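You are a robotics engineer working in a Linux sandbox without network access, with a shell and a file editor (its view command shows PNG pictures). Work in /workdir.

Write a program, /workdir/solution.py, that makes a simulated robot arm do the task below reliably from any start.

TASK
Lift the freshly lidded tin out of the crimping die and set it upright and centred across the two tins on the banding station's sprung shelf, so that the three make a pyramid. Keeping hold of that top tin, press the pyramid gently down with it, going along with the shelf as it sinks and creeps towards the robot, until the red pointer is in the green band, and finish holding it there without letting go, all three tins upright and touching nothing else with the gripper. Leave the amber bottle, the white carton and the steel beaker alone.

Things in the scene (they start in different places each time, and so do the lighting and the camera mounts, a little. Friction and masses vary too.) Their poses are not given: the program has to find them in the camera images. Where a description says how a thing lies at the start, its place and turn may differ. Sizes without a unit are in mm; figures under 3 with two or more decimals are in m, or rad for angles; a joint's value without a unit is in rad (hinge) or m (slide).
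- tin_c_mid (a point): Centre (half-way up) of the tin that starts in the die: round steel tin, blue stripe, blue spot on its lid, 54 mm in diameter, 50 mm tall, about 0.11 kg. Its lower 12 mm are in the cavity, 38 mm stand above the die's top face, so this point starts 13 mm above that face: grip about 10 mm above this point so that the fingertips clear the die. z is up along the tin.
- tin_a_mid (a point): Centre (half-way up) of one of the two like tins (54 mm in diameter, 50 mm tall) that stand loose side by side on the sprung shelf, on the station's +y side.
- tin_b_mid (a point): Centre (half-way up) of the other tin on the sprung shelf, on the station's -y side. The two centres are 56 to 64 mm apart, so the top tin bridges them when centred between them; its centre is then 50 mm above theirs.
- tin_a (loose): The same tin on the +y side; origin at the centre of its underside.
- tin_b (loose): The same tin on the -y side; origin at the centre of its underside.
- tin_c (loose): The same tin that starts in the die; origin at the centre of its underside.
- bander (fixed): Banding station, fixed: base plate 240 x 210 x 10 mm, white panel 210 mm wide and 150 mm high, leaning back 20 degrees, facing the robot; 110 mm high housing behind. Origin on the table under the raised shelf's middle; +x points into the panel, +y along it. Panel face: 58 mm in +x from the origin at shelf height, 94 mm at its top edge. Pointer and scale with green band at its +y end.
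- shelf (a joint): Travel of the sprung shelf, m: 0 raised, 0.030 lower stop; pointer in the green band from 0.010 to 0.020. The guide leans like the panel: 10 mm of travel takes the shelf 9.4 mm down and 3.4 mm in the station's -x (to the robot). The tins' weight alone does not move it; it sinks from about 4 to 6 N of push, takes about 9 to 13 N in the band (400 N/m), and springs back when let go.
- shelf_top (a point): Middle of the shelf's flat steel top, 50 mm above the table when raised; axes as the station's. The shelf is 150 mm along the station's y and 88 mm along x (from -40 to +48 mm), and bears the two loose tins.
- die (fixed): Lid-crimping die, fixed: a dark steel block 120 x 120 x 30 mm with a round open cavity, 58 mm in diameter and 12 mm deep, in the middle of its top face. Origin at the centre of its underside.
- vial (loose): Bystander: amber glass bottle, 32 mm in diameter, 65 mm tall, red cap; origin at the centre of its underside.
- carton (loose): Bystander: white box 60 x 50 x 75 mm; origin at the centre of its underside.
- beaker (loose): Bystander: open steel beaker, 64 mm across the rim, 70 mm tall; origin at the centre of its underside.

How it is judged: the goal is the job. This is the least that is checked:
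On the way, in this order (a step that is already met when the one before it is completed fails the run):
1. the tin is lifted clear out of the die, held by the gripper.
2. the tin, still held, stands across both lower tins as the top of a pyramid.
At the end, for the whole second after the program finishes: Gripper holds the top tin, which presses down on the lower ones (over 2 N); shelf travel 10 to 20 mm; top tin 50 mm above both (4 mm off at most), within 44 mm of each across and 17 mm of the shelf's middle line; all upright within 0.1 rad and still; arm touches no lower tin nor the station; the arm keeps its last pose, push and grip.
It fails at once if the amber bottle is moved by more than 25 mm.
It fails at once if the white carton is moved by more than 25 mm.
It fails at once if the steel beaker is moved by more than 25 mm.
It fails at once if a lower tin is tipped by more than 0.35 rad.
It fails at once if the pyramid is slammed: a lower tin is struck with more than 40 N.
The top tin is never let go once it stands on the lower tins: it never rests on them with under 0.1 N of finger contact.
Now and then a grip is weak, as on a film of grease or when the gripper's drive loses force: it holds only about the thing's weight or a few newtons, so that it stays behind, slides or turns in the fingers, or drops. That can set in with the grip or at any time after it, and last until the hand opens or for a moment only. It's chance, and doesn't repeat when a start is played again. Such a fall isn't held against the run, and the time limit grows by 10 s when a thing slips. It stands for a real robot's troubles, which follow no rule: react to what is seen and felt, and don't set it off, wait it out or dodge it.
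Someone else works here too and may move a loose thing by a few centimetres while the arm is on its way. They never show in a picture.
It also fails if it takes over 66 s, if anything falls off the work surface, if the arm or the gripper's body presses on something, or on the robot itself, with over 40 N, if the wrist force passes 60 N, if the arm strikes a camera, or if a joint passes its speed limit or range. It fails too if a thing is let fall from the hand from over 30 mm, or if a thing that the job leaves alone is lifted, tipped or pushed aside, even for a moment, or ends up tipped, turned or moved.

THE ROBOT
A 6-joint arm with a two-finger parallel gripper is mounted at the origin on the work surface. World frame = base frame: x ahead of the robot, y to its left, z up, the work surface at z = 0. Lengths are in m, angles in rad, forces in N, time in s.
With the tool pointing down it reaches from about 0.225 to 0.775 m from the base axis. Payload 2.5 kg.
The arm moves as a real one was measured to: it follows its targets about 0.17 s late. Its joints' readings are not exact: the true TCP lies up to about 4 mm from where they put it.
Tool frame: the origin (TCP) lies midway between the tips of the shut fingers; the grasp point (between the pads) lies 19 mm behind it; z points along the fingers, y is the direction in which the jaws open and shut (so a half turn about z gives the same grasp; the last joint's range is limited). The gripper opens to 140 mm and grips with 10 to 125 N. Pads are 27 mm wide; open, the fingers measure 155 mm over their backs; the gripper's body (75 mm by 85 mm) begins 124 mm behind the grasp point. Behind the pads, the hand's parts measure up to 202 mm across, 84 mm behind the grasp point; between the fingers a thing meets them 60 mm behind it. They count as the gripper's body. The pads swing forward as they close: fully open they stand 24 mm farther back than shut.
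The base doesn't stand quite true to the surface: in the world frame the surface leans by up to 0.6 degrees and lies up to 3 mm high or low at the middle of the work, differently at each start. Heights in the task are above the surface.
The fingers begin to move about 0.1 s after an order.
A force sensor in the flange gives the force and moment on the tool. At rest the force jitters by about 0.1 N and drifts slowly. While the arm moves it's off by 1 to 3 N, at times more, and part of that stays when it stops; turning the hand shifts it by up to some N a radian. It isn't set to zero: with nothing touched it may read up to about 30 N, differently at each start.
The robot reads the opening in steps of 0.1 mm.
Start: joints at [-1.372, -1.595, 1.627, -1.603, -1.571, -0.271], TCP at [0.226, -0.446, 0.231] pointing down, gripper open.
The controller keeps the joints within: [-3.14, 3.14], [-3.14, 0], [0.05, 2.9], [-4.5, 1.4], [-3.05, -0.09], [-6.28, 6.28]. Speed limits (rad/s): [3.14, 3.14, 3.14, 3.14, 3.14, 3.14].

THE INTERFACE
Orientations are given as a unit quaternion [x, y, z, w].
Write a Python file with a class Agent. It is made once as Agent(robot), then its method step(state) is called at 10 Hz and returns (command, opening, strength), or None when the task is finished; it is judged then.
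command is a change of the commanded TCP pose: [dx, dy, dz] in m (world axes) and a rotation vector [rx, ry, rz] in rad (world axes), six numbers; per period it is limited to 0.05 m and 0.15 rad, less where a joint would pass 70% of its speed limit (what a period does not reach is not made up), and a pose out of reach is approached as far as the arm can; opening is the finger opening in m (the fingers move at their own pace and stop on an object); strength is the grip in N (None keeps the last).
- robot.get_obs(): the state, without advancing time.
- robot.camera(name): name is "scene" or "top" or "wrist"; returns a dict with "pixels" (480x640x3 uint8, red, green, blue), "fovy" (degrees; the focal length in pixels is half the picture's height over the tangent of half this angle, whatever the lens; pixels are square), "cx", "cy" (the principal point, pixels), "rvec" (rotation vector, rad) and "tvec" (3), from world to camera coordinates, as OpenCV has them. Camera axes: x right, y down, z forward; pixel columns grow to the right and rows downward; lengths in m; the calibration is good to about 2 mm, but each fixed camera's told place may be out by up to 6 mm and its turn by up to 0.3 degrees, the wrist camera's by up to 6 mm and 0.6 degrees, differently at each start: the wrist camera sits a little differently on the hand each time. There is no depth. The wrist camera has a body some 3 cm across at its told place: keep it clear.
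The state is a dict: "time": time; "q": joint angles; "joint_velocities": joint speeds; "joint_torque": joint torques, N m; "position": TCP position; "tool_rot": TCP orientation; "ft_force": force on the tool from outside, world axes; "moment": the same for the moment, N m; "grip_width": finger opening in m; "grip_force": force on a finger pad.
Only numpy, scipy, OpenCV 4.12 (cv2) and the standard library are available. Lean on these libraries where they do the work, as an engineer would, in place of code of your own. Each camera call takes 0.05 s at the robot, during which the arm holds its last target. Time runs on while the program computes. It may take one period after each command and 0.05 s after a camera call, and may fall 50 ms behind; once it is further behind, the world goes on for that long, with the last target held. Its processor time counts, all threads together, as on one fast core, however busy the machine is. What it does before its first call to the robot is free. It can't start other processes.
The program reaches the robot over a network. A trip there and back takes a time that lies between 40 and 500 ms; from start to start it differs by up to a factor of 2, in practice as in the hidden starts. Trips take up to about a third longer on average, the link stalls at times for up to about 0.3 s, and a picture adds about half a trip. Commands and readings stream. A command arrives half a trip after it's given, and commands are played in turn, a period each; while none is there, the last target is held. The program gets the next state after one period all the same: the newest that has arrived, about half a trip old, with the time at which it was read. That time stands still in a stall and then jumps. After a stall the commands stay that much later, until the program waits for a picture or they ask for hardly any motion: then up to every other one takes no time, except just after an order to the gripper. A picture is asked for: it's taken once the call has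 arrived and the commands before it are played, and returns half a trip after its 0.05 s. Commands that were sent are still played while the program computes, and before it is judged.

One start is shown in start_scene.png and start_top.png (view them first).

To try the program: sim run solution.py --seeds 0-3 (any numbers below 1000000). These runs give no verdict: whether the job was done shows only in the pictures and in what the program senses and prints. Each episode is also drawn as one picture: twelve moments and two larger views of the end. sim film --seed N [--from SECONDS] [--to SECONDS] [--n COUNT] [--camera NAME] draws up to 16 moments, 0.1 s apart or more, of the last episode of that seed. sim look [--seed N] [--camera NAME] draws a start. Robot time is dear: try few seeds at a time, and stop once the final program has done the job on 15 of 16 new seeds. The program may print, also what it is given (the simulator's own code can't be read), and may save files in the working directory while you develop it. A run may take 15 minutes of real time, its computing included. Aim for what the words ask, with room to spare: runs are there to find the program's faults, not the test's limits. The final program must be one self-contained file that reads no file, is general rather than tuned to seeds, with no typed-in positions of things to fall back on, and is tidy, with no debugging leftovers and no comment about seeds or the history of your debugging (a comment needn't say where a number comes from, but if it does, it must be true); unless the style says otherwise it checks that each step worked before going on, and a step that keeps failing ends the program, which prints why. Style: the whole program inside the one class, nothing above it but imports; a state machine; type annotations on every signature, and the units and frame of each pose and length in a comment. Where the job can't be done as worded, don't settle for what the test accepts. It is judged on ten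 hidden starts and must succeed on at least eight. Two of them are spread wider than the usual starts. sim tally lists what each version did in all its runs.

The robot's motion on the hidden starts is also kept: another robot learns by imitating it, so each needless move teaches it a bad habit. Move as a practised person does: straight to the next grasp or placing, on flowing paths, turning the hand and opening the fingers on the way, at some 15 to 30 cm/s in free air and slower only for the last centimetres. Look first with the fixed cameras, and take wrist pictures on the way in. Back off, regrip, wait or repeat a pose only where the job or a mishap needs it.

View /workdir/start_scene.png

View /workdir/start_top.png

```bash
cd /workdir; ls -la; sim --help; sim run --help; sim look --help; sim film --help; nproc; python3 -V
```

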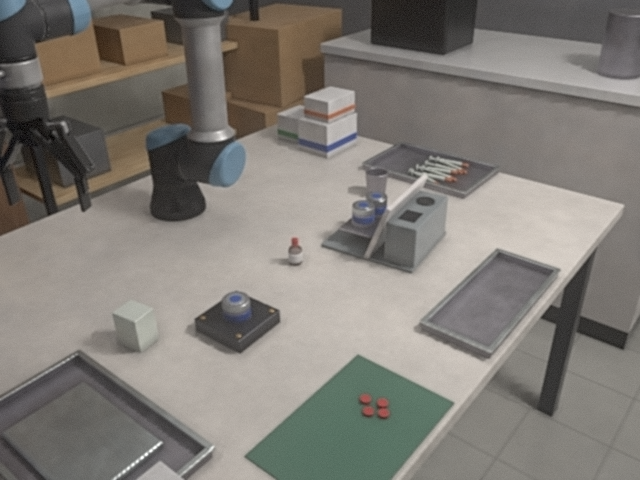

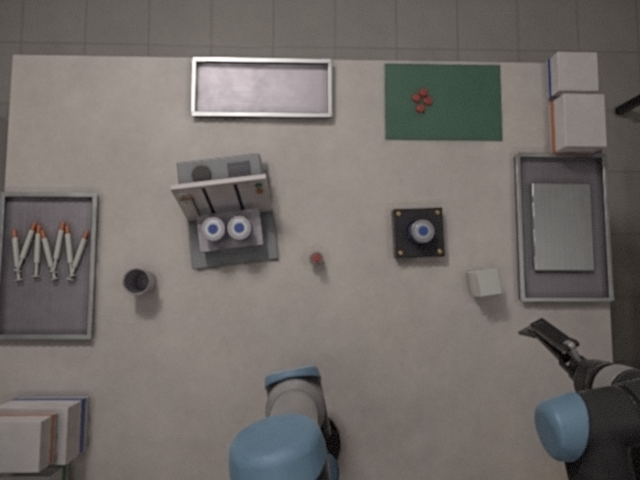

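```text
total 768
drwxr-xr-x  3 agent agent   4096 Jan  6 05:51 .
drwxr-xr-x 23 root  root    4096 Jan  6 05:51 ..
drwxr-xr-x  2 agent agent   4096 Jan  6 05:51 pics
-rw-r--r--  1 agent agent 418472 Jan  1  1970 start_scene.png
-rw-r--r--  1 agent agent 350766 Jan  1  1970 start_top.png
usage: sim [-h] {run,look,film,tally} ...

positional arguments:
  {run,look,film,tally}

options:
  -h, --help            show this help message and exit
usage: sim run [-h] [--seeds SEEDS] [--film] program

positional arguments:
  program

options:
  -h, --help     show this help message and exit
  --seeds SEEDS
  --film
usage: sim look [-h] [--seed SEED] [--camera CAMERA]

options:
  -h, --help       show this help message and exit
  --seed SEED
  --camera CAMERA
usage: sim film [-h] [--seed SEED] [--from START] [--to STOP] [--n N]
                [--camera CAMERA]

options:
  -h, --help       show this help message and exit
  --seed SEED
  --from START
  --to STOP
  --n N
  --camera CAMERA
4
Python 3.13.15
```

```bash
cd /workdir; mkdir -p dev data; cat > dev/grab.py <<'E'
import pickle, time, os, numpy as np
class Agent:
    def __init__(s, robot):
        s.r=robot
    def step(s, st):
        d={n:s.r.camera(n) for n in ("top","scene","wrist")}
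        d['st']=st
        k=len(os.listdir('/workdir/data'))
        pickle.dump(d,open(f'/workdir/data/s{k}.pkl','wb'))
        print(k,st, s.r.get_obs()['time'])
        for n in ("top","scene","wrist"): print(n,{a:b for a,b in d[n].items() if a!='pixels'})
        return None
E
sim run dev/grab.py --seeds 0-1; ls data pics; sim look --seed 2 --camera wrist; sim tally
```

```text
seed 0: ran (2.45 s)
  peaks (forces smoothed over 0.04 s; joint_speed as a share of its limit): {'wrist_N': 0.02, 'joint_speed': 0.0}
  printed:
    0 {'time': 0.0, 'q': array([-1.372296, -1.5945  ,  1.6272  , -1.6035  , -1.5708  , -0.271308]), 'joint_velocities': array([ 0.0004355 , -0.0002786 , -0.00078702, -0.00069294, -0.00077323,
           -0.00014323]), 'joint_torque': array([-7.34825640e-02, -2.24254126e+01, -2.37150579e+01, -2.69130393e+00,
           -1.76899286e-02,  1.60011748e-02]), 'position': array([ 0.22636204, -0.44583481,  0.23119886]), 'tool_rot': array([ 8.52266211e-01, -5.23108312e-01, -9.45325577e-08,  2.59562737e-06]), 'ft_force': array([ 3.23529288,  5.62669748, -9.38698347]), 'moment': array([ 0.17524287, -0.02405507,  0.04727126]), 'grip_force': 0.0, 'grip_width': 0.14003000000000002} 1.0417
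    top {'fovy': 52.13723024928131, 'cx': 315.9457972898091, 'cy': 241.02597157129304, 'rvec': array([ 2.17113457, -2.18745393,  0.08327818]), 'tvec': array([-0.00554831,  0.47808163,  1.17866836])}
    scene {'fovy': 42.796170091965884, 'cx': 313.91592895626894, 'cy': 239.28397883672102, 'rvec': array([ 1.98420053,  0.72600946, -0.41637576]), 'tvec': array([-0.35813357, -0.08213636,  1.68530104])}
    wrist {'fovy': 70.22740543254658, 'cx': 320.57799592376074, 'cy': 241.05783639772963, 'rvec': array([-0.71667258,  2.98597689,  0.33430983]), 'tvec': array([-0.01812531,  0.45782875,  0.57024865])}
seed 1: ran (2.45 s)
  peaks (forces smoothed over 0.04 s; joint_speed as a share of its limit): {'wrist_N': 0.02, 'joint_speed': 0.0}
  printed:
    1 {'time': 0.0, 'q': array([-1.372296, -1.5945  ,  1.6272  , -1.6035  , -1.5708  , -0.271296]), 'joint_velocities': array([-5.64822226e-05,  1.98734079e-04, -4.56670993e-04, -4.05225230e-04,
            7.82290649e-04,  6.28088079e-04]), 'joint_torque': array([  0.21551991, -22.66617693, -23.68466732,  -2.6770596 ,
             0.04392421,   0.0373131 ]), 'position': array([ 0.22636204, -0.44583481,  0.23119886]), 'tool_rot': array([ 8.52263072e-01, -5.23113426e-01, -9.45169839e-08,  2.59562794e-06]), 'ft_force': array([ 0.67448199, -5.78585158, -2.43194005]), 'moment': array([ 0.02247691,  0.0118676 , -0.00146897]), 'grip_force': 0.0, 'grip_width': 0.14003000000000002} 1.0417
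    top {'fovy': 52.13723024928131, 'cx': 315.9457972898091, 'cy': 241.02597157129304, 'rvec': array([ 2.15734019, -2.20139978,  0.08748154]), 'tvec': array([0.01522451, 0.47383686, 1.19748193])}
    scene {'fovy': 42.796170091965884, 'cx': 313.91592895626894, 'cy': 239.28397883672102, 'rvec': array([ 1.96135576,  0.70479399, -0.42264953]), 'tvec': array([-0.36533983, -0.07678106,  1.681333  ])}
    wrist {'fovy': 70.22740543254658, 'cx': 320.57799592376074, 'cy': 241.05783639772963, 'rvec': array([-0.71667304,  2.98597681,  0.33430985]), 'tvec': array([-0.01812392,  0.45783132,  0.57023928])}
2 run
data:
s0.pkl
s1.pkl

pics:
picture: /workdir/pics/look_1.png
version 1, dev/grab.py: 2 runs, on seeds 0-1; peak wrist force 0 N, highest fall 0 mm, largest shift of a thing to be left alone 0 mm
The program as it stands hasn't run.
```

```bash
cd /workdir; for s in 2 3 4 5 6 7 8 9 10 11 12 13; do sim look --seed $s --camera top; done; ls pics; python3 -c "
import cv2,glob
for f in glob.glob('pics/*'): print(f,cv2.imread(f).shape)"
```

View /workdir/pics/look_1.png

```text
picture: /workdir/pics/look_2.png
picture: /workdir/pics/look_3.png
picture: /workdir/pics/look_4.png
picture: /workdir/pics/look_5.png
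picture: /workdir/pics/look_6.png
picture: /workdir/pics/look_7.png
picture: /workdir/pics/look_8.png
picture: /workdir/pics/look_9.png
picture: /workdir/pics/look_10.png
picture: /workdir/pics/look_11.png
picture: /workdir/pics/look_12.png
picture: /workdir/pics/look_13.png
look_1.png
look_10.png
look_11.png
look_12.png
look_13.png
look_2.png
look_3.png
look_4.png
look_5.png
look_6.png
look_7.png
look_8.png
look_9.png
pics/look_12.png (480, 640, 3)
pics/look_5.png (480, 640, 3)
pics/look_10.png (480, 640, 3)
pics/look_8.png (480, 640, 3)
pics/look_9.png (480, 640, 3)
pics/look_4.png (480, 640, 3)
pics/look_3.png (480, 640, 3)
pics/look_6.png (480, 640, 3)
pics/look_7.png (480, 640, 3)
pics/look_13.png (480, 640, 3)
pics/look_11.png (480, 640, 3)
pics/look_1.png (480, 640, 3)
pics/look_2.png (480, 640, 3)
```

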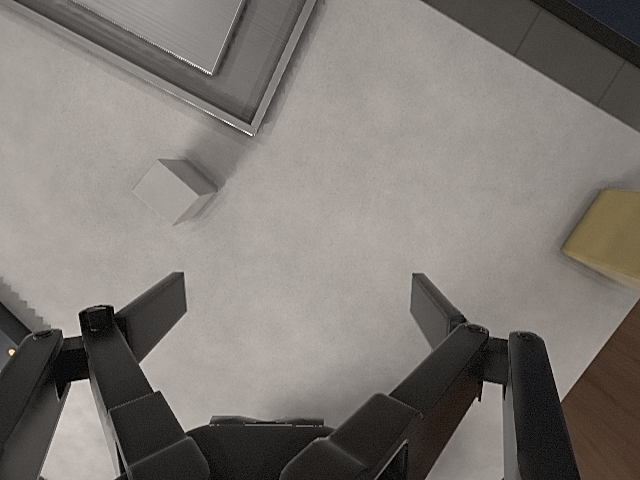

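```bash
cd /workdir; python3 -c "
import cv2,numpy as np
im=[cv2.imread(f'pics/look_{i}.png') for i in range(2,14)]
cv2.imwrite('dev/m.png',np.vstack([np.hstack(im[i*3:i*3+3]) for i in range(4)]))
import pickle
from scipy.spatial.transform import Rotation as R
for k in (0,1):
  d=pickle.load(open(f'data/s{k}.pkl','rb'))
  for n in ('top','scene','wrist'):
    c=d[n];Rc=R.from_rotvec(c['rvec']).as_matrix();p=-Rc.T@c['tvec'];print(n,p,Rc[2])
  Rt=R.from_quat(d['st']['tool_rot']).as_matrix()
  print(Rt.T@(p-d['st']['position']),(Rt.T@Rc.T).round(3)); print(Rt.round(3))
d=pickle.load(open(f'data/s0.pkl','rb'))
cv2.imwrite('dev/z.png',np.vstack([cv2.resize(d['top']['pixels'][130:310,130:490,::-1],None,fx=4,fy=4,interpolation=cv2.INTER_CUBIC),cv2.resize(d['scene']['pixels'][160:360,130:490,::-1],None,fx=4,fy=4,interpolation=cv2.INTER_CUBIC)]))
"
```

View /workdir/dev/m.png

View /workdir/dev/z.png

```text
top [ 0.38285713 -0.01253889  1.21289535] [ 0.07946173  0.00284779 -0.99683385]
scene [ 1.24042848 -0.9267171   0.76011723] [-0.55768131  0.66829231 -0.49231793]
wrist [ 0.24410325 -0.51835526  0.45479736] [-0.10107776  0.19688364 -0.97520261]
[ 0.07269552  0.01701309 -0.22359823] [[ 0.001 -0.975 -0.221]
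 [ 1.     0.001  0.001]
 [-0.001 -0.221  0.975]]
[[ 0.453 -0.892 -0.   ]
 [-0.892 -0.453 -0.   ]
 [ 0.     0.    -1.   ]]
top [0.37534442 0.00546006 1.23199143] [ 8.11210518e-02  1.50334962e-04 -9.96704245e-01]
scene [ 1.24905494 -0.94349104  0.71828656] [-0.5615617   0.68287614 -0.4672565 ]
wrist [ 0.24410481 -0.51835496  0.45478765] [-0.10107776  0.19688364 -0.9752026 ]
[ 0.07269616  0.0170107  -0.22358853] [[ 0.001 -0.975 -0.221]
 [ 1.     0.001  0.001]
 [-0.001 -0.221  0.975]]
[[ 0.453 -0.892 -0.   ]
 [-0.892 -0.453 -0.   ]
 [ 0.     0.    -1.   ]]
```

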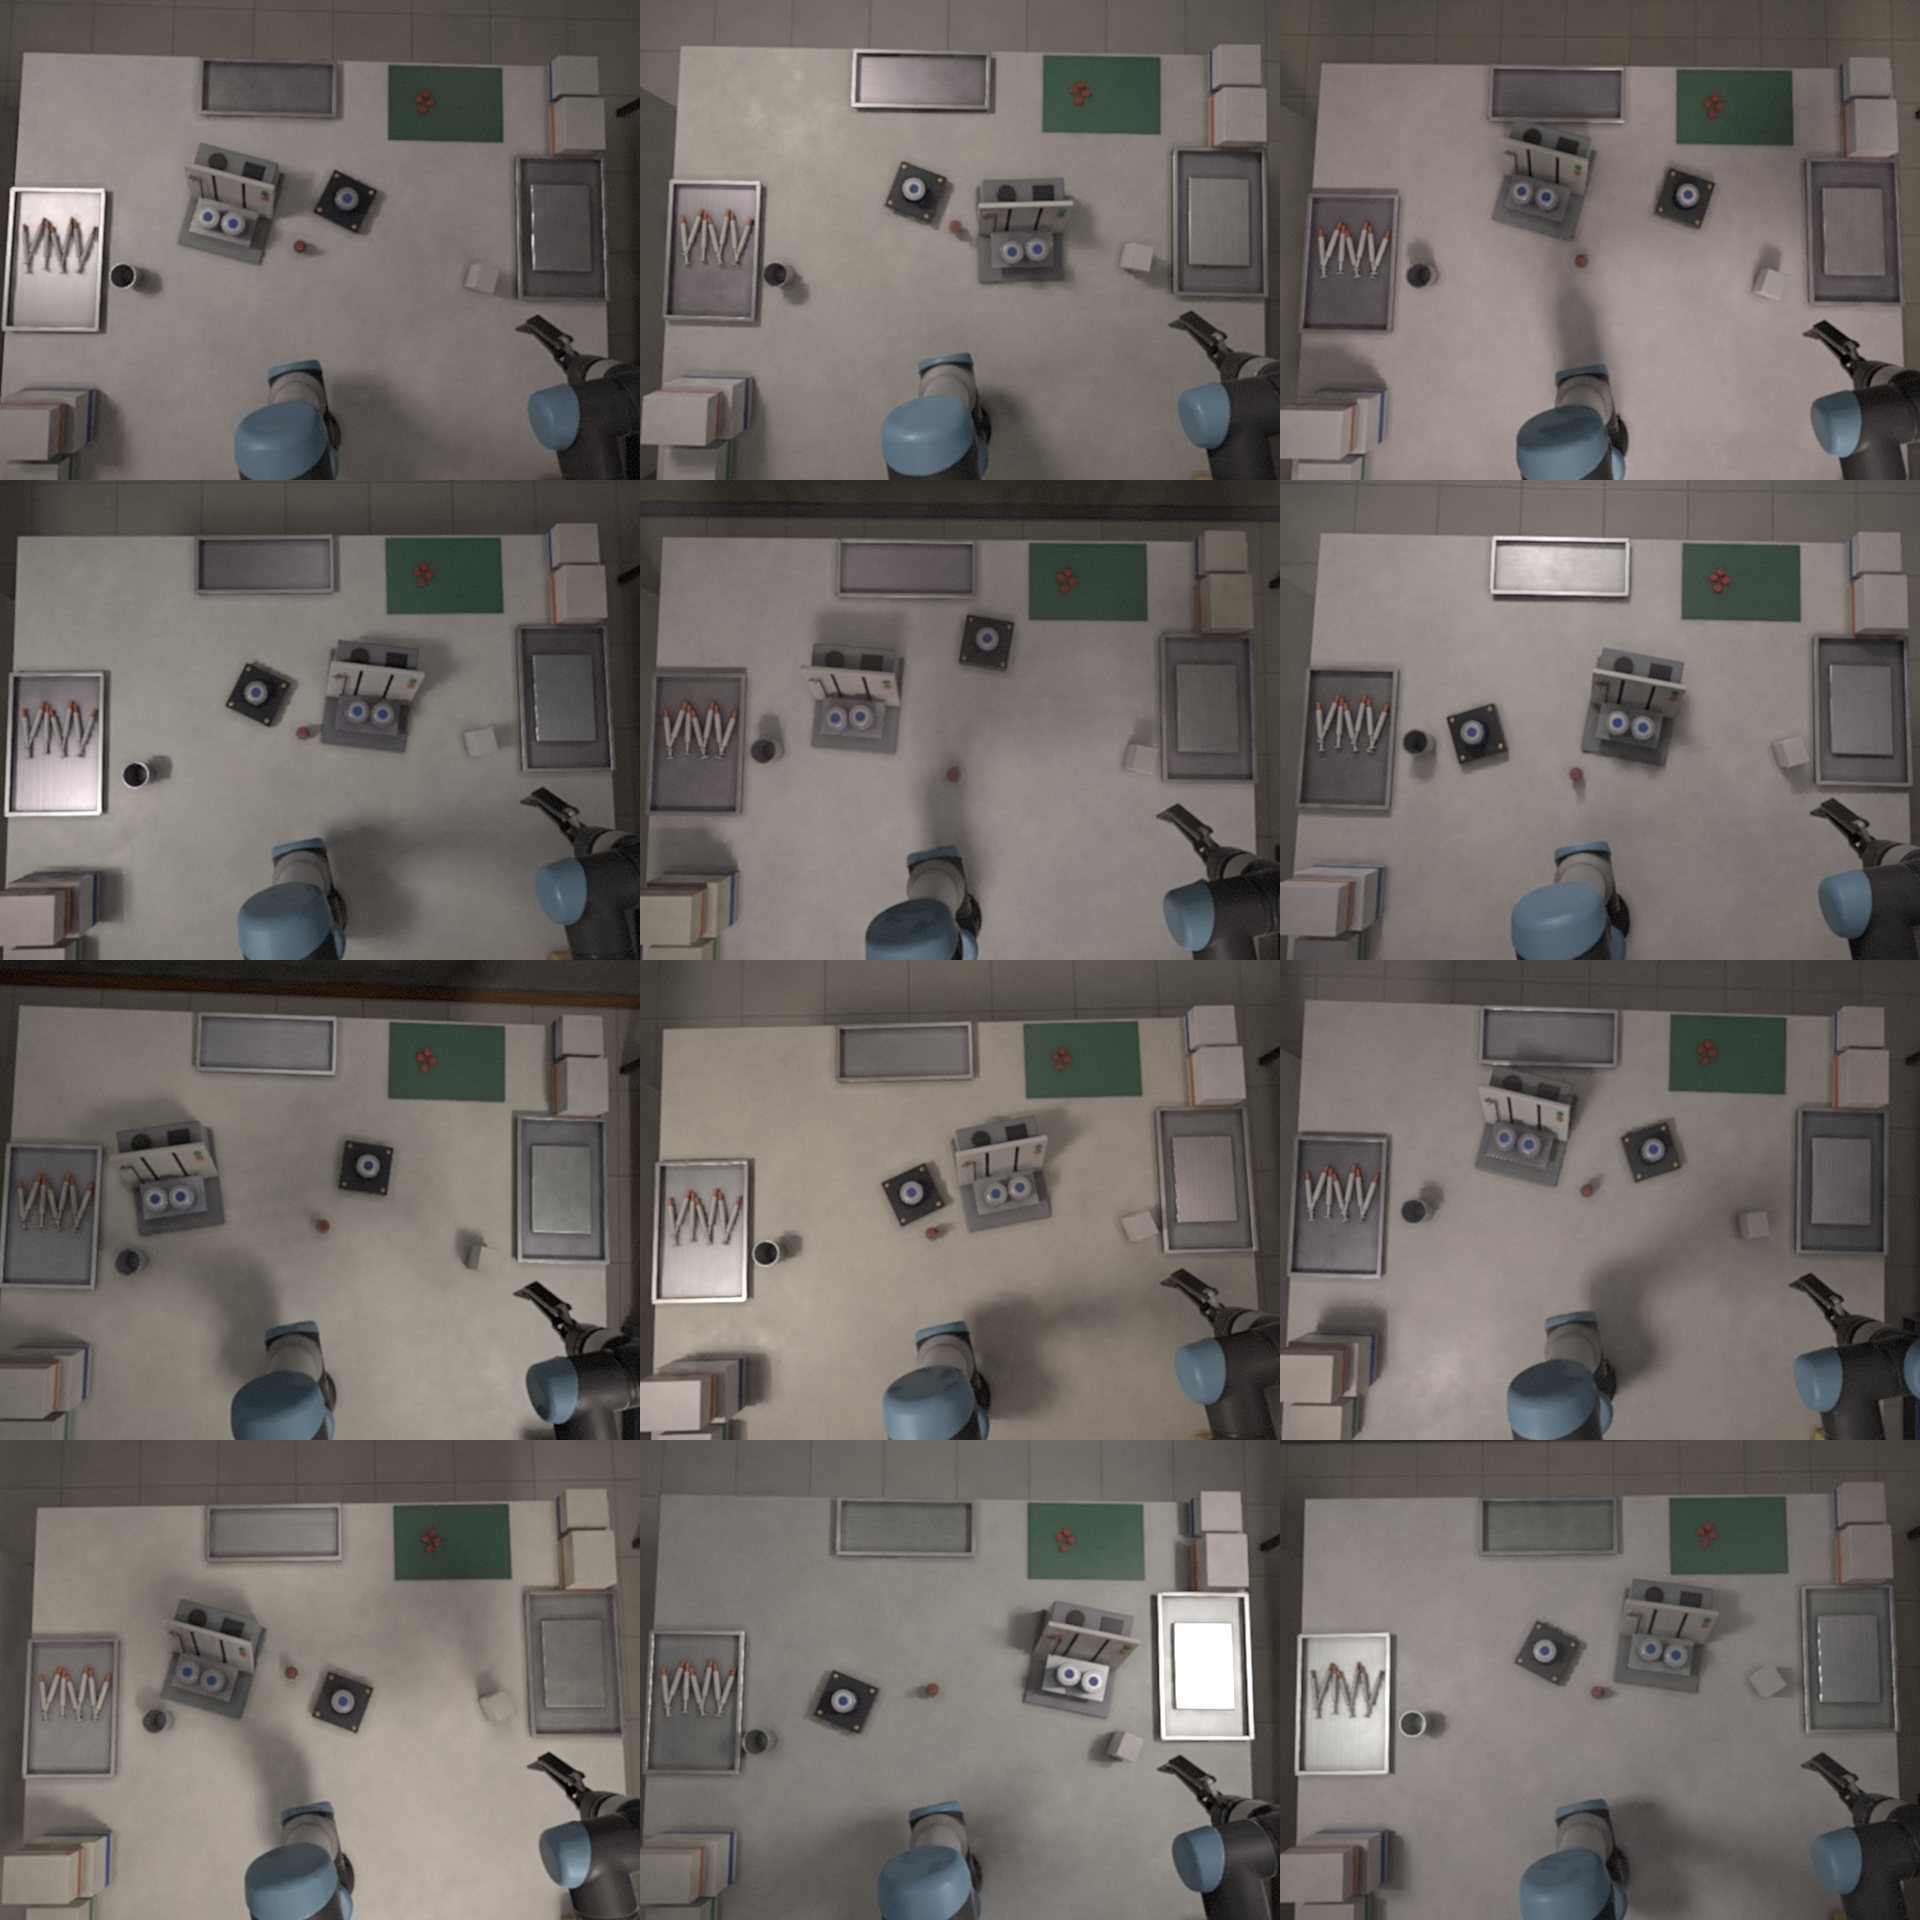

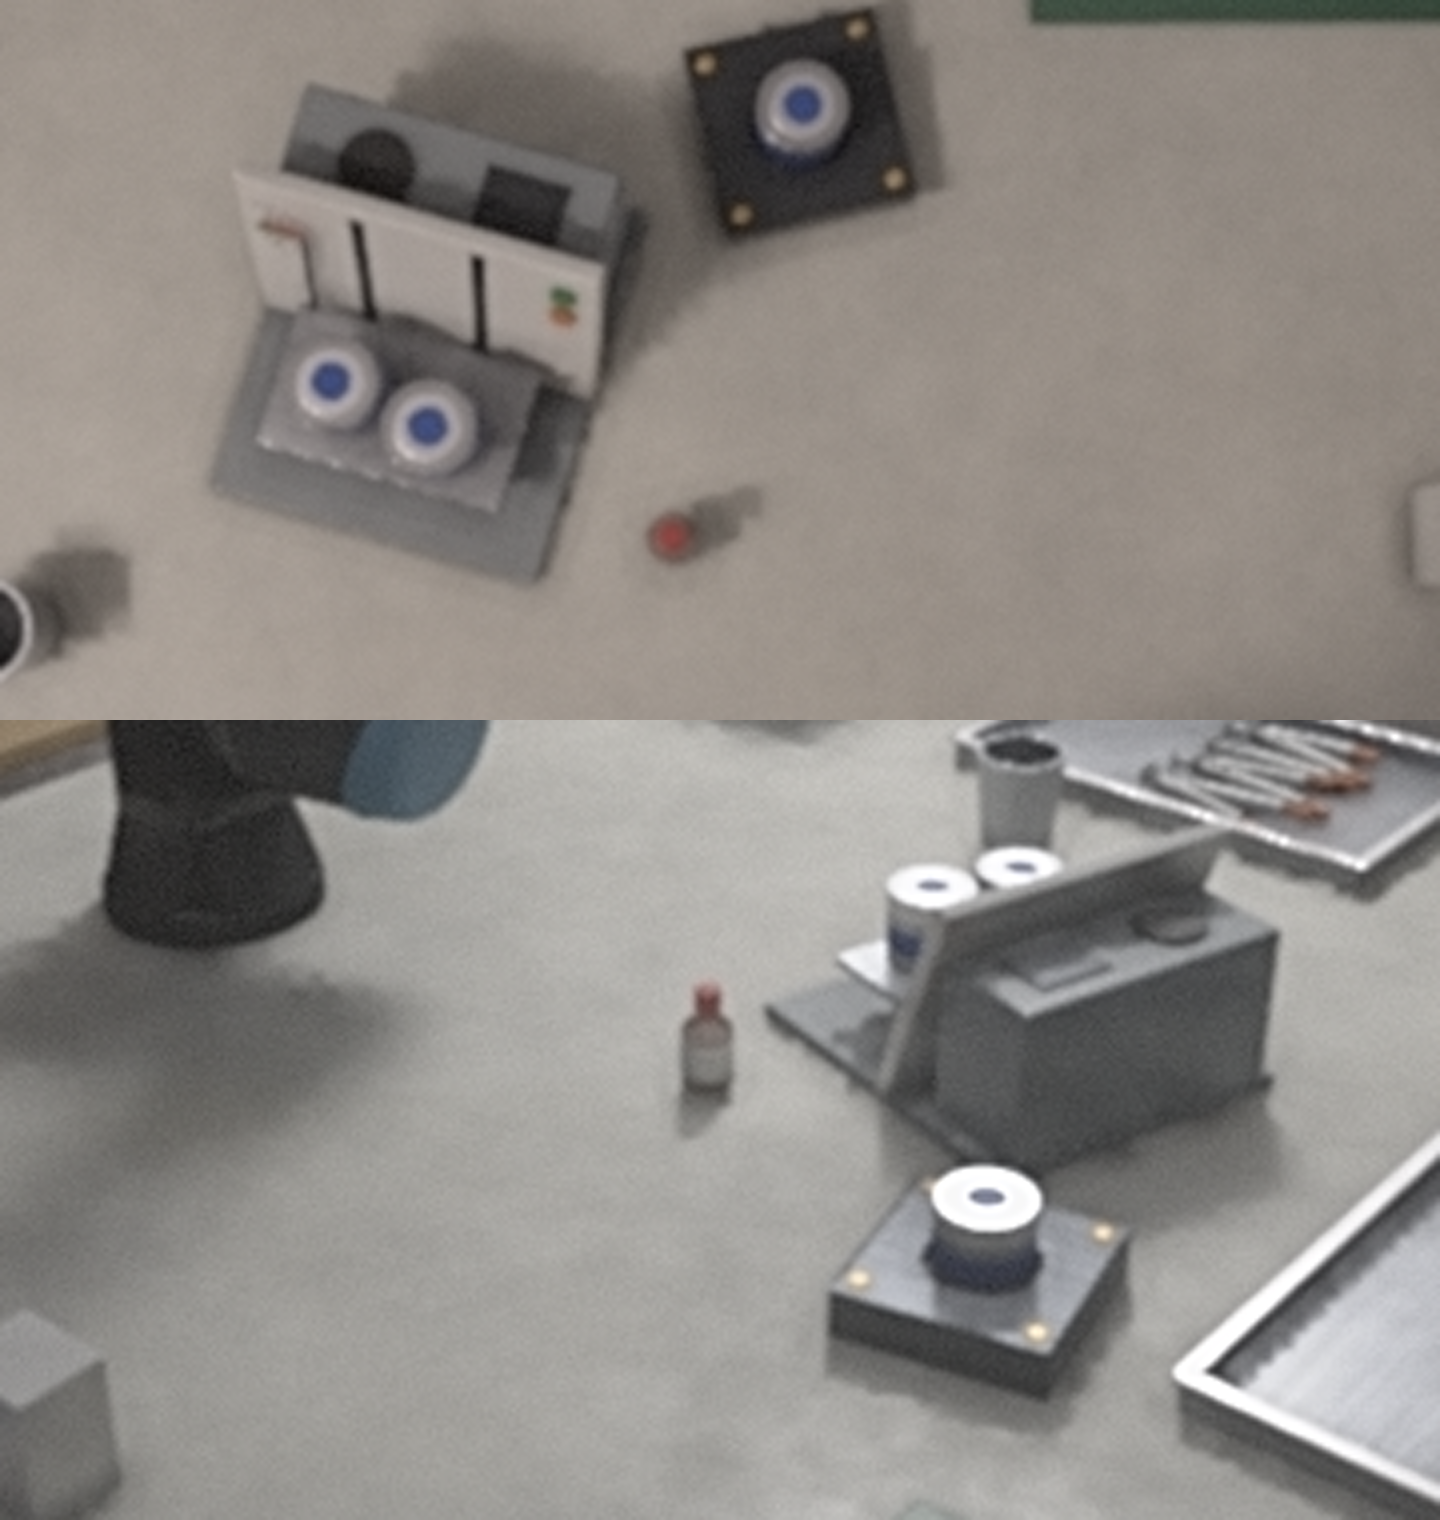

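```bash
cd /workdir; mkdir -p w t; for s in $(seq 2 13); do cp pics/look_$s.png t/$s.png; done; for s in $(seq 0 23); do f=$(sim look --seed $s --camera wrist | awk '{print $2}'); cp $f w/$s.png; done; python3 -c "
import cv2,numpy as np
im=[cv2.imread(f'w/{i}.png') for i in range(24)]
c=[cv2.resize(np.hstack([i[245:355,125:215],i[245:355,385:475]]),None,fx=2.5,fy=2.5,interpolation=cv2.INTER_CUBIC) for i in im]
cv2.imwrite('dev/m.png',np.vstack([np.hstack(c[i*4:i*4+4]) for i in range(6)]))
import pickle
d=pickle.load(open(f'data/s0.pkl','rb'))
print(np.abs(d['wrist']['pixels'][...,::-1].astype(int)-im[0]).mean())
cv2.imwrite('dev/z.png',cv2.resize(d['wrist']['pixels'][220:,:,::-1],None,fx=3,fy=3,interpolation=cv2.INTER_CUBIC))
"
```

View /workdir/dev/m.png

View /workdir/dev/z.png

```text
2.801916232638889
```

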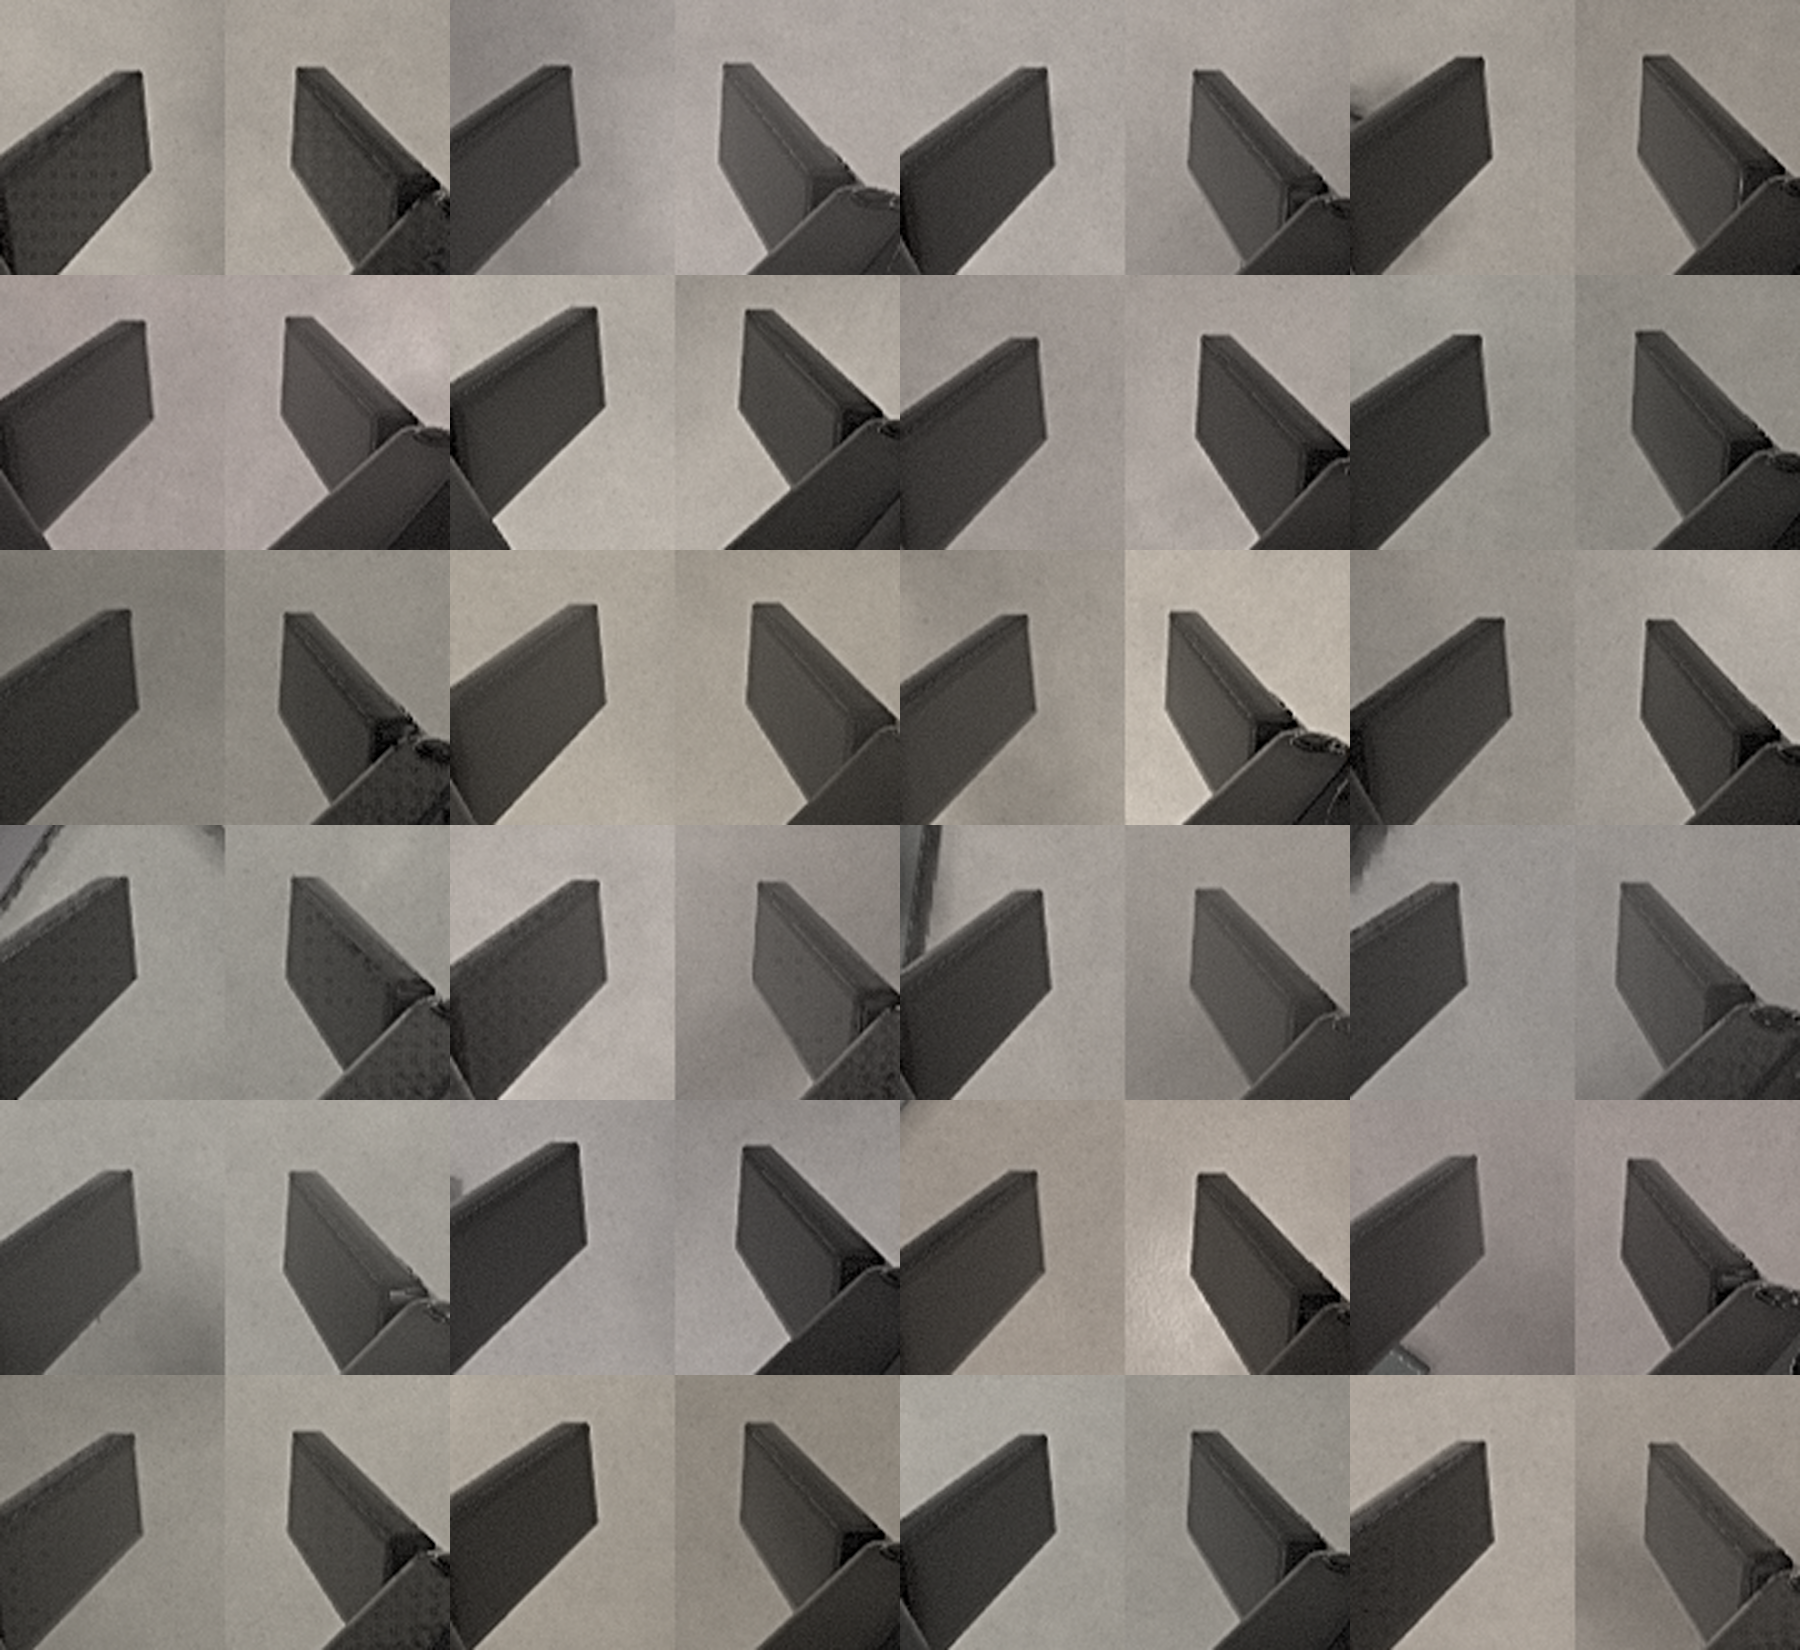

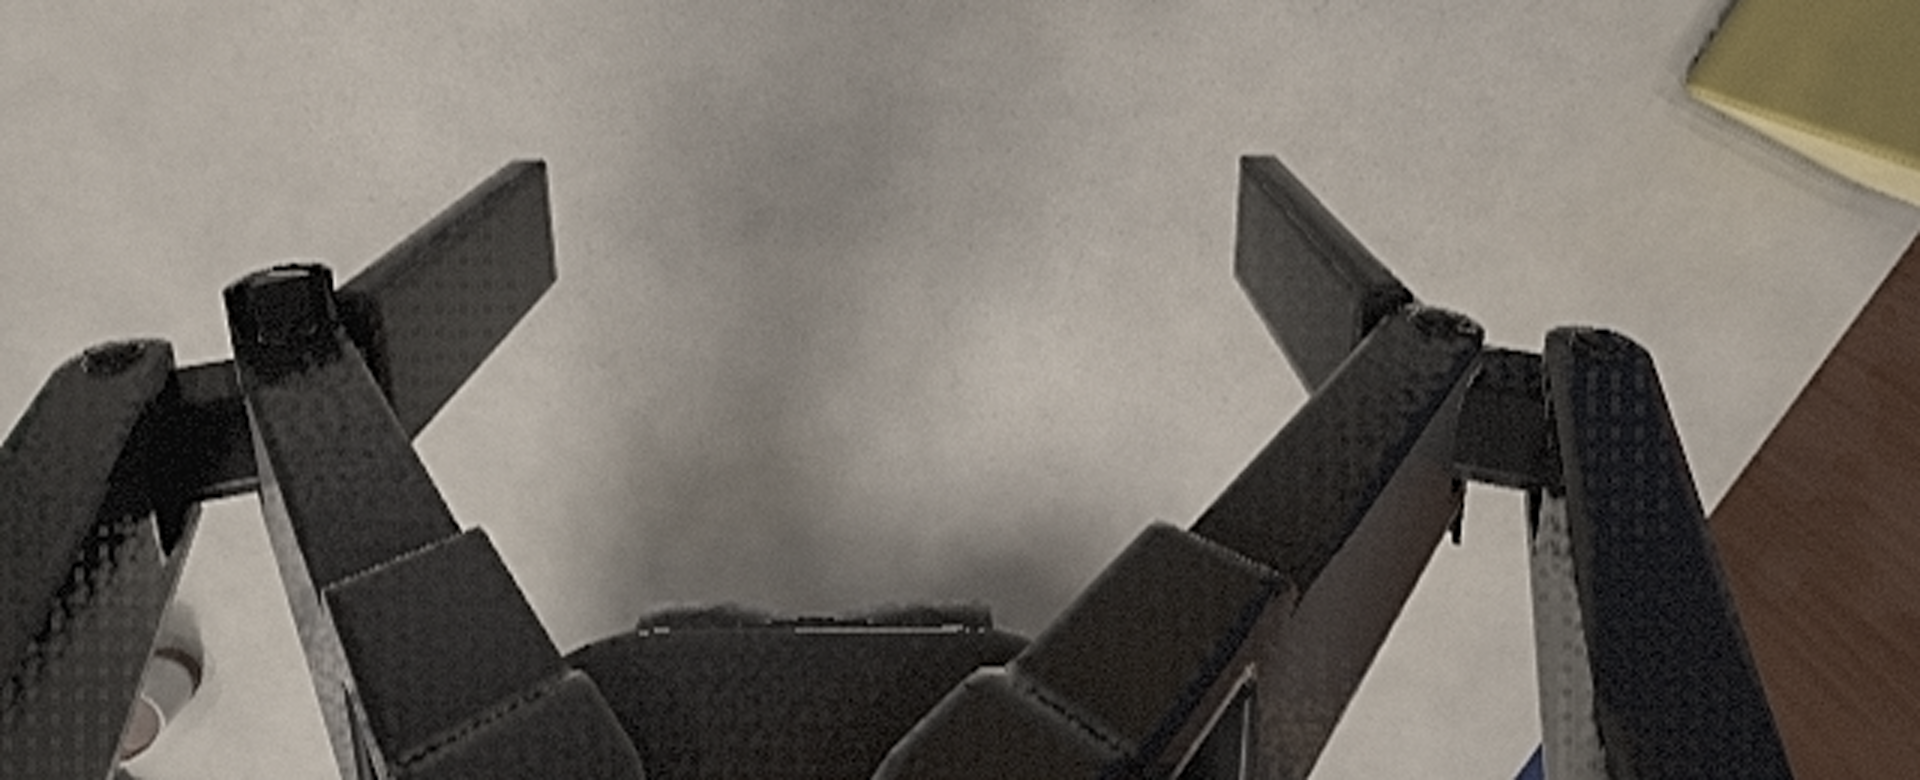

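```bash
cd /workdir; cat > dev/cal.py <<'E'
import cv2,numpy as np,pickle,time
from scipy.spatial.transform import Rotation as R
from scipy.optimize import least_squares
from scipy.ndimage import map_coordinates
d=pickle.load(open('data/s0.pkl','rb'));c=d['wrist'];st=d['st']
Rc=R.from_rotvec(c['rvec']).as_matrix();Rt=R.from_quat(st['tool_rot']).as_matrix()
Rct=Rc@Rt; tct=Rc@st['position']+c['tvec']
f=240/np.tan(np.radians(c['fovy'])/2)
def proj(P,x):
    q=(P-x[:3])@Rct.T+tct
    q=R.from_rotvec([0,0,x[3]]).apply(q)
    return q[:,:2]/q[:,2:]*f+[c['cx'],c['cy']]
P=[];Q=[]
for s in (-1,1):
    for a,b,n,k in (((.011,.07,-.024),(-.011,.07,-.024),(0,-1,0),12),((-.0135,.07,-.027),(-.0135,.07,-.05),(-1,0,0),12),((.0135,.071,-.024),(.0135,.075,-.024),(1,0,0),5)):
        p=np.linspace(a,b,k)*[1,s,1];P.append(p);Q.append(np.tile(np.subtract(b,a)*[1,s,1],(k,1)))
P=np.vstack(P);T=np.vstack(Q)
print(proj(np.array([[.0135,-.07,-.024],[-.0135,-.07,-.024],[.0135,.07,-.024],[-.0135,.07,-.024]]),np.zeros(4)))
u=proj(P,np.zeros(4));t=proj(P+T*.01,np.zeros(4))-u;t/=np.linalg.norm(t,axis=1)[:,None];N=t[:,::-1]*[1,-1]
ins=proj(np.c_[0*P[:,0],np.sign(P[:,1])*.073,0*P[:,0]-.035],np.zeros(4))
N*=np.sign(((u-ins)*N).sum(1))[:,None]
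X=[]
for i in range(24):
    t0=time.time()
    g=np.log(cv2.GaussianBlur(cv2.imread(f'w/{i}.png',0).astype(np.float32),(0,0),.8)+5)
    S=lambda p:map_coordinates(g,[p[...,1],p[...,0]],order=1)
    sh=np.mgrid[-18:19,-18:19].reshape(2,-1).T[:,None]
    sc=np.minimum(S(u+sh+2*N)-S(u+sh-2*N),.5).mean(1);k=sc.argmax()
    o=np.arange(-6,6.01,.25)[:,None,None];p=u+sh[k]+o*N
    e=u+sh[k]+o[(S(p+.7*N)-S(p-.7*N)).argmax(0),0]*N
    r=least_squares(lambda x:((proj(P,x)-e)*N).sum(1),np.zeros(4),loss='soft_l1',f_scale=.4,x_scale=.001)
    X.append(r.x);print(i,sc[k].round(2),(r.x*1000).round(1),np.abs(r.fun).mean().round(2),round(time.time()-t0,3))
print(np.mean(X,0)*1000,np.std(X,0)*1000);print(r.fun.round(1))
E
python3 dev/cal.py
```

```text
[[177.2002862  263.16304005]
 [181.15083206 304.61059331]
 [407.24384083 263.42317361]
 [404.76166988 304.83658811]]
0 0.44 [ 3.4 -3.1  3.7 -7.4] 0.56 0.03
1 0.48 [ 2.7  2.3  2.9 -4.2] 0.49 0.021
2 0.5 [ 4.3 -3.3  1.   3.4] 0.61 0.02
3 0.35 [-0.2 -1.8  4.8 -4. ] 0.57 0.018
4 0.48 [-1.  -1.8 -2.4 -6.7] 0.52 0.019
5 0.5 [-4.1 -3.5 -0.4  4.3] 0.49 0.019
6 0.32 [ 0.7 -3.5  6.3 -2.1] 0.59 0.021
7 0.45 [ 0.7 -0.5  3.5 -5. ] 0.55 0.019
8 0.48 [ 1.9 -0.4  3.2  6.4] 0.51 0.02
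9 0.47 [ 0.1 -4.6  2.9  1.2] 0.48 0.019
10 0.5 [ 3.5  2.3 -0.8 -5.3] 0.49 0.021
11 0.5 [ 5.1 -4.5 -0.3  4.6] 0.48 0.018
12 0.29 [-1.5 -1.2  5.8  1.3] 0.7 0.02
13 0.3 [-0.2 -5.5  4.6  1. ] 0.58 0.02
14 0.44 [ 2.3 -3.   2.9 -3.7] 0.58 0.02
15 0.27 [-0.1  3.8  5.8 -1.6] 0.63 0.019
16 0.38 [ 3.8 -1.3  4.7  3.8] 0.5 0.021
17 0.28 [-3.1 -1.5  5.6  8. ] 0.75 0.022
18 0.36 [ 3.8 -2.9  6.1  5.1] 0.51 0.026
19 0.49 [1.4 1.  1.9 6.2] 0.5 0.023
20 0.36 [ 0.5 -1.9  4.5 -2.8] 0.5 0.019
21 0.44 [-1.6 -2.8  3.3  2.1] 0.54 0.018
22 0.5 [ 1.9 -2.9 -0.2 -4.4] 0.51 0.019
23 0.27 [ 1.4 -2.9  6.9 -0.9] 0.62 0.018
[ 1.06940294 -1.80787426  3.18148928 -0.03069998] [2.29104157 2.24978179 2.50880124 4.46056951]
[-0.4 -0.1  0.1 -0.1 -0.4 -0.1 -0.1 -0.1 -0.1  0.1 -0.1 -0.3  0.2  0.3
  0.1  0.4  0.2  0.2  0.   0.6  0.2  0.5  0.5  0.4  2.5  2.8  2.5  2.5
  2.3  0.   0.  -0.5 -0.2 -0.2 -0.2  0.1 -0.4 -0.4 -0.1 -0.1 -0.1  0.1
  0.1  0.3  0.3  0.2  0.4  0.4  0.4  0.3  0.3  0.   0.2 -0.2  2.8  2.8
  3.3  3.3]
```

```bash
cd /workdir; cat > dev/spots.py <<'E'
import cv2,numpy as np
out=[]
for i in range(2,14):
    im=cv2.imread(f't/{i}.png').astype(np.float32);im=cv2.GaussianBlur(im,(0,0),.8)
    b,g,r=cv2.split(im);bl=(b-(r+g)/2)/(b+20)
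    n,l,s,c=cv2.connectedComponentsWithStats((bl>.2).astype(np.uint8))
    print(i,[(c[k].round().tolist(),s[k,2:].tolist(),round(float(bl[l==k].max()),2)) for k in range(1,n) if 15<s[k,4]<300])
E
python3 dev/spots.py
cat > dev/ex.py <<'E'
import pickle, os, numpy as np, cv2
from scipy.spatial.transform import Rotation as R
class Agent:
    def __init__(s, robot):
        s.r=robot; s.g=s.run(); s.log=[]; s.pics=[]; s.w=.14; s.F=40
    def pic(s,n):
        c=s.r.camera(n); s.pics.append((n,c,s.r.get_obs(),s.p.copy())); return c
    def spots(s,c):
        im=cv2.GaussianBlur(c['pixels'].astype(np.float32),(0,0),.8);r,g,b=cv2.split(im);bl=(b-(r+g)/2)/(b+20)
        n,l,st,ce=cv2.connectedComponentsWithStats((bl>.2).astype(np.uint8))
        return [ce[k] for k in range(1,n) if st[k,4]>35 and st[k,4]>.68*st[k,2]*st[k,3] and .8<st[k,2]/st[k,3]<1.25]
    def bp(s,c,u,z):
        Rc=R.from_rotvec(c['rvec']).as_matrix();o=-Rc.T@c['tvec'];f=240/np.tan(np.radians(c['fovy'])/2)
        d=Rc.T@[(u[0]-c['cx'])/f,(u[1]-c['cy'])/f,1];return o+d*(z-o[2])/d[2]
    def mv(s,p,yaw,T,lin=False):
        p0,y0=s.p.copy(),s.yaw;n=int(round(T*10))
        for i in range(1,n+1):
            a=i/n
            if not lin:a=a*a*(3-2*a)
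            q=p0+(np.array(p)-p0)*a;y=y0+(yaw-y0)*a
            c=np.r_[q-s.p,0,0,y-s.yaw];s.p,s.yaw=q,y;yield c
    def wait(s,T): yield from s.mv(s.p,s.yaw,T)
    def run(s):
        s.p=s.st['position'].copy();x=R.from_quat(s.st['tool_rot']).apply([1,0,0]);s.yaw=np.arctan2(x[1],x[0])
        top=s.pic('top');s.pic('wrist')
        U=s.spots(top);P=[s.bp(top,u,.1) for u in U];print(P)
        _,i,j=min((np.linalg.norm(P[i]-P[j]),i,j) for i in range(len(P)) for j in range(len(P)) if P[i][1]>P[j][1])
        k=[k for k in range(3) if k not in(i,j)][0];c=s.bp(top,U[k],.068);m=(P[i]+P[j])/2;d=P[i]-P[j];yaw=np.arctan2(-d[0],d[1])
        ex=np.array([np.cos(yaw),np.sin(yaw),0]);ez=np.array([0,0,1.])
        s.w=.09
        yield from s.mv([c[0],c[1],.2],yaw,2.5);yield from s.wait(.3);s.pic('wrist')
        yield from s.mv([c[0],c[1],.10],yaw,.8);w=s.pic('wrist');yield from s.wait(.3);w=s.pic('wrist')
        c2=min((s.bp(w,u,.068) for u in s.spots(w)),key=lambda p:np.linalg.norm(p-c));print(c,c2)
        off=R.from_rotvec([0,0,yaw]).apply([.0034,.0031,0]);c2=c2+off
        yield from s.mv([c2[0],c2[1],.037],yaw,.9);yield from s.wait(.3);s.pic('wrist')
        s.w=0;yield from s.wait(1.2);s.pic('wrist')
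        yield from s.mv([c2[0],c2[1],.17],yaw,1.);s.pic('wrist')
        yield from s.mv(m-ex*.05+ez*.07,yaw,2.);s.pic('wrist');s.pic('top');s.pic('scene')
        yield from s.mv(m-ex*.03+ez*.05,yaw,.5);w=s.pic('wrist')
        g=ex*.364+ez
        yield from s.mv(m+ez*.019+g*.015,yaw,.7);s.pic('wrist')
        yield from s.mv(m+ez*.019-g*.014,yaw,1.5,True);yield from s.wait(1);s.pic('wrist');s.pic('top');s.pic('scene')
        yield from s.mv(m+ez*.019-g*.020,yaw,.5,True);yield from s.wait(.5);s.pic('wrist')
    def step(s, st):
        s.st=st
        c=next(s.g,None);s.log.append((st,s.p.copy()))
        if c is None:
            pickle.dump((s.log,s.pics),open('/workdir/data/ex.pkl','wb'));return None
        return c,s.w,s.F
E
sim run dev/ex.py --seeds 0
```

```text
2 [([347.0, 198.0], [8, 9, 56], 0.38), ([207.0, 216.0], [7, 7, 37], 0.32), ([233.0, 223.0], [8, 7, 42], 0.34)]
3 [([274.0, 188.0], [6, 7, 34], 0.33), ([397.0, 249.0], [9, 8, 51], 0.36), ([372.0, 251.0], [8, 8, 49], 0.35)]
4 [([241.0, 191.0], [7, 7, 40], 0.34), ([266.0, 196.0], [7, 8, 44], 0.34), ([408.0, 194.0], [6, 6, 29], 0.3)]
5 [([256.0, 212.0], [8, 9, 58], 0.38), ([357.0, 231.0], [9, 9, 62], 0.39), ([382.0, 234.0], [9, 9, 62], 0.4)]
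6 [([347.0, 158.0], [6, 6, 29], 0.27), ([220.0, 236.0], [7, 7, 43], 0.32), ([195.0, 238.0], [7, 7, 43], 0.32)]
7 [([337.0, 242.0], [9, 8, 59], 0.4), ([363.0, 247.0], [9, 9, 63], 0.4), ([191.0, 252.0], [9, 8, 56], 0.39)]
8 [([368.0, 205.0], [7, 7, 39], 0.33), ([180.0, 236.0], [7, 8, 46], 0.36), ([155.0, 239.0], [8, 8, 50], 0.35)]
9 [([379.0, 227.0], [8, 7, 42], 0.33), ([271.0, 232.0], [7, 7, 38], 0.33), ([355.0, 233.0], [7, 7, 42], 0.34)]
10 [([224.0, 177.0], [8, 8, 50], 0.33), ([248.0, 184.0], [8, 8, 51], 0.34), ([373.0, 189.0], [7, 7, 45], 0.35), ([638.0, 460.0], [3, 41, 108], 0.27)]
11 [([187.0, 232.0], [8, 8, 55], 0.38), ([211.0, 240.0], [9, 9, 57], 0.38), ([343.0, 261.0], [8, 8, 52], 0.37), ([107.0, 415.0], [2, 38, 42], 0.22)]
12 [([429.0, 234.0], [7, 6, 37], 0.33), ([453.0, 241.0], [5, 5, 24], 0.27), ([203.0, 260.0], [8, 8, 47], 0.36), ([91.0, 399.0], [2, 13, 16], 0.22)]
13 [([370.0, 208.0], [8, 8, 50], 0.34), ([264.0, 210.0], [7, 7, 35], 0.29), ([396.0, 215.0], [8, 8, 49], 0.33)]
seed 0: ran (21.93 s)
  peaks (forces smoothed over 0.04 s; joint_speed as a share of its limit): {'wrist_N': 13.94, 'joint_speed': 0.23}
  printed:
    [array([ 0.66895097, -0.04405898,  0.1       ]), array([0.51032467, 0.22733076, 0.1       ]), array([0.48387072, 0.17185805, 0.1       ])]
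    [ 0.67717726 -0.0449653   0.068     ] [ 0.66390461 -0.0413206   0.068     ]
seed 0 drawn, picture: /workdir/pics/film_3_0.png
1 run
```

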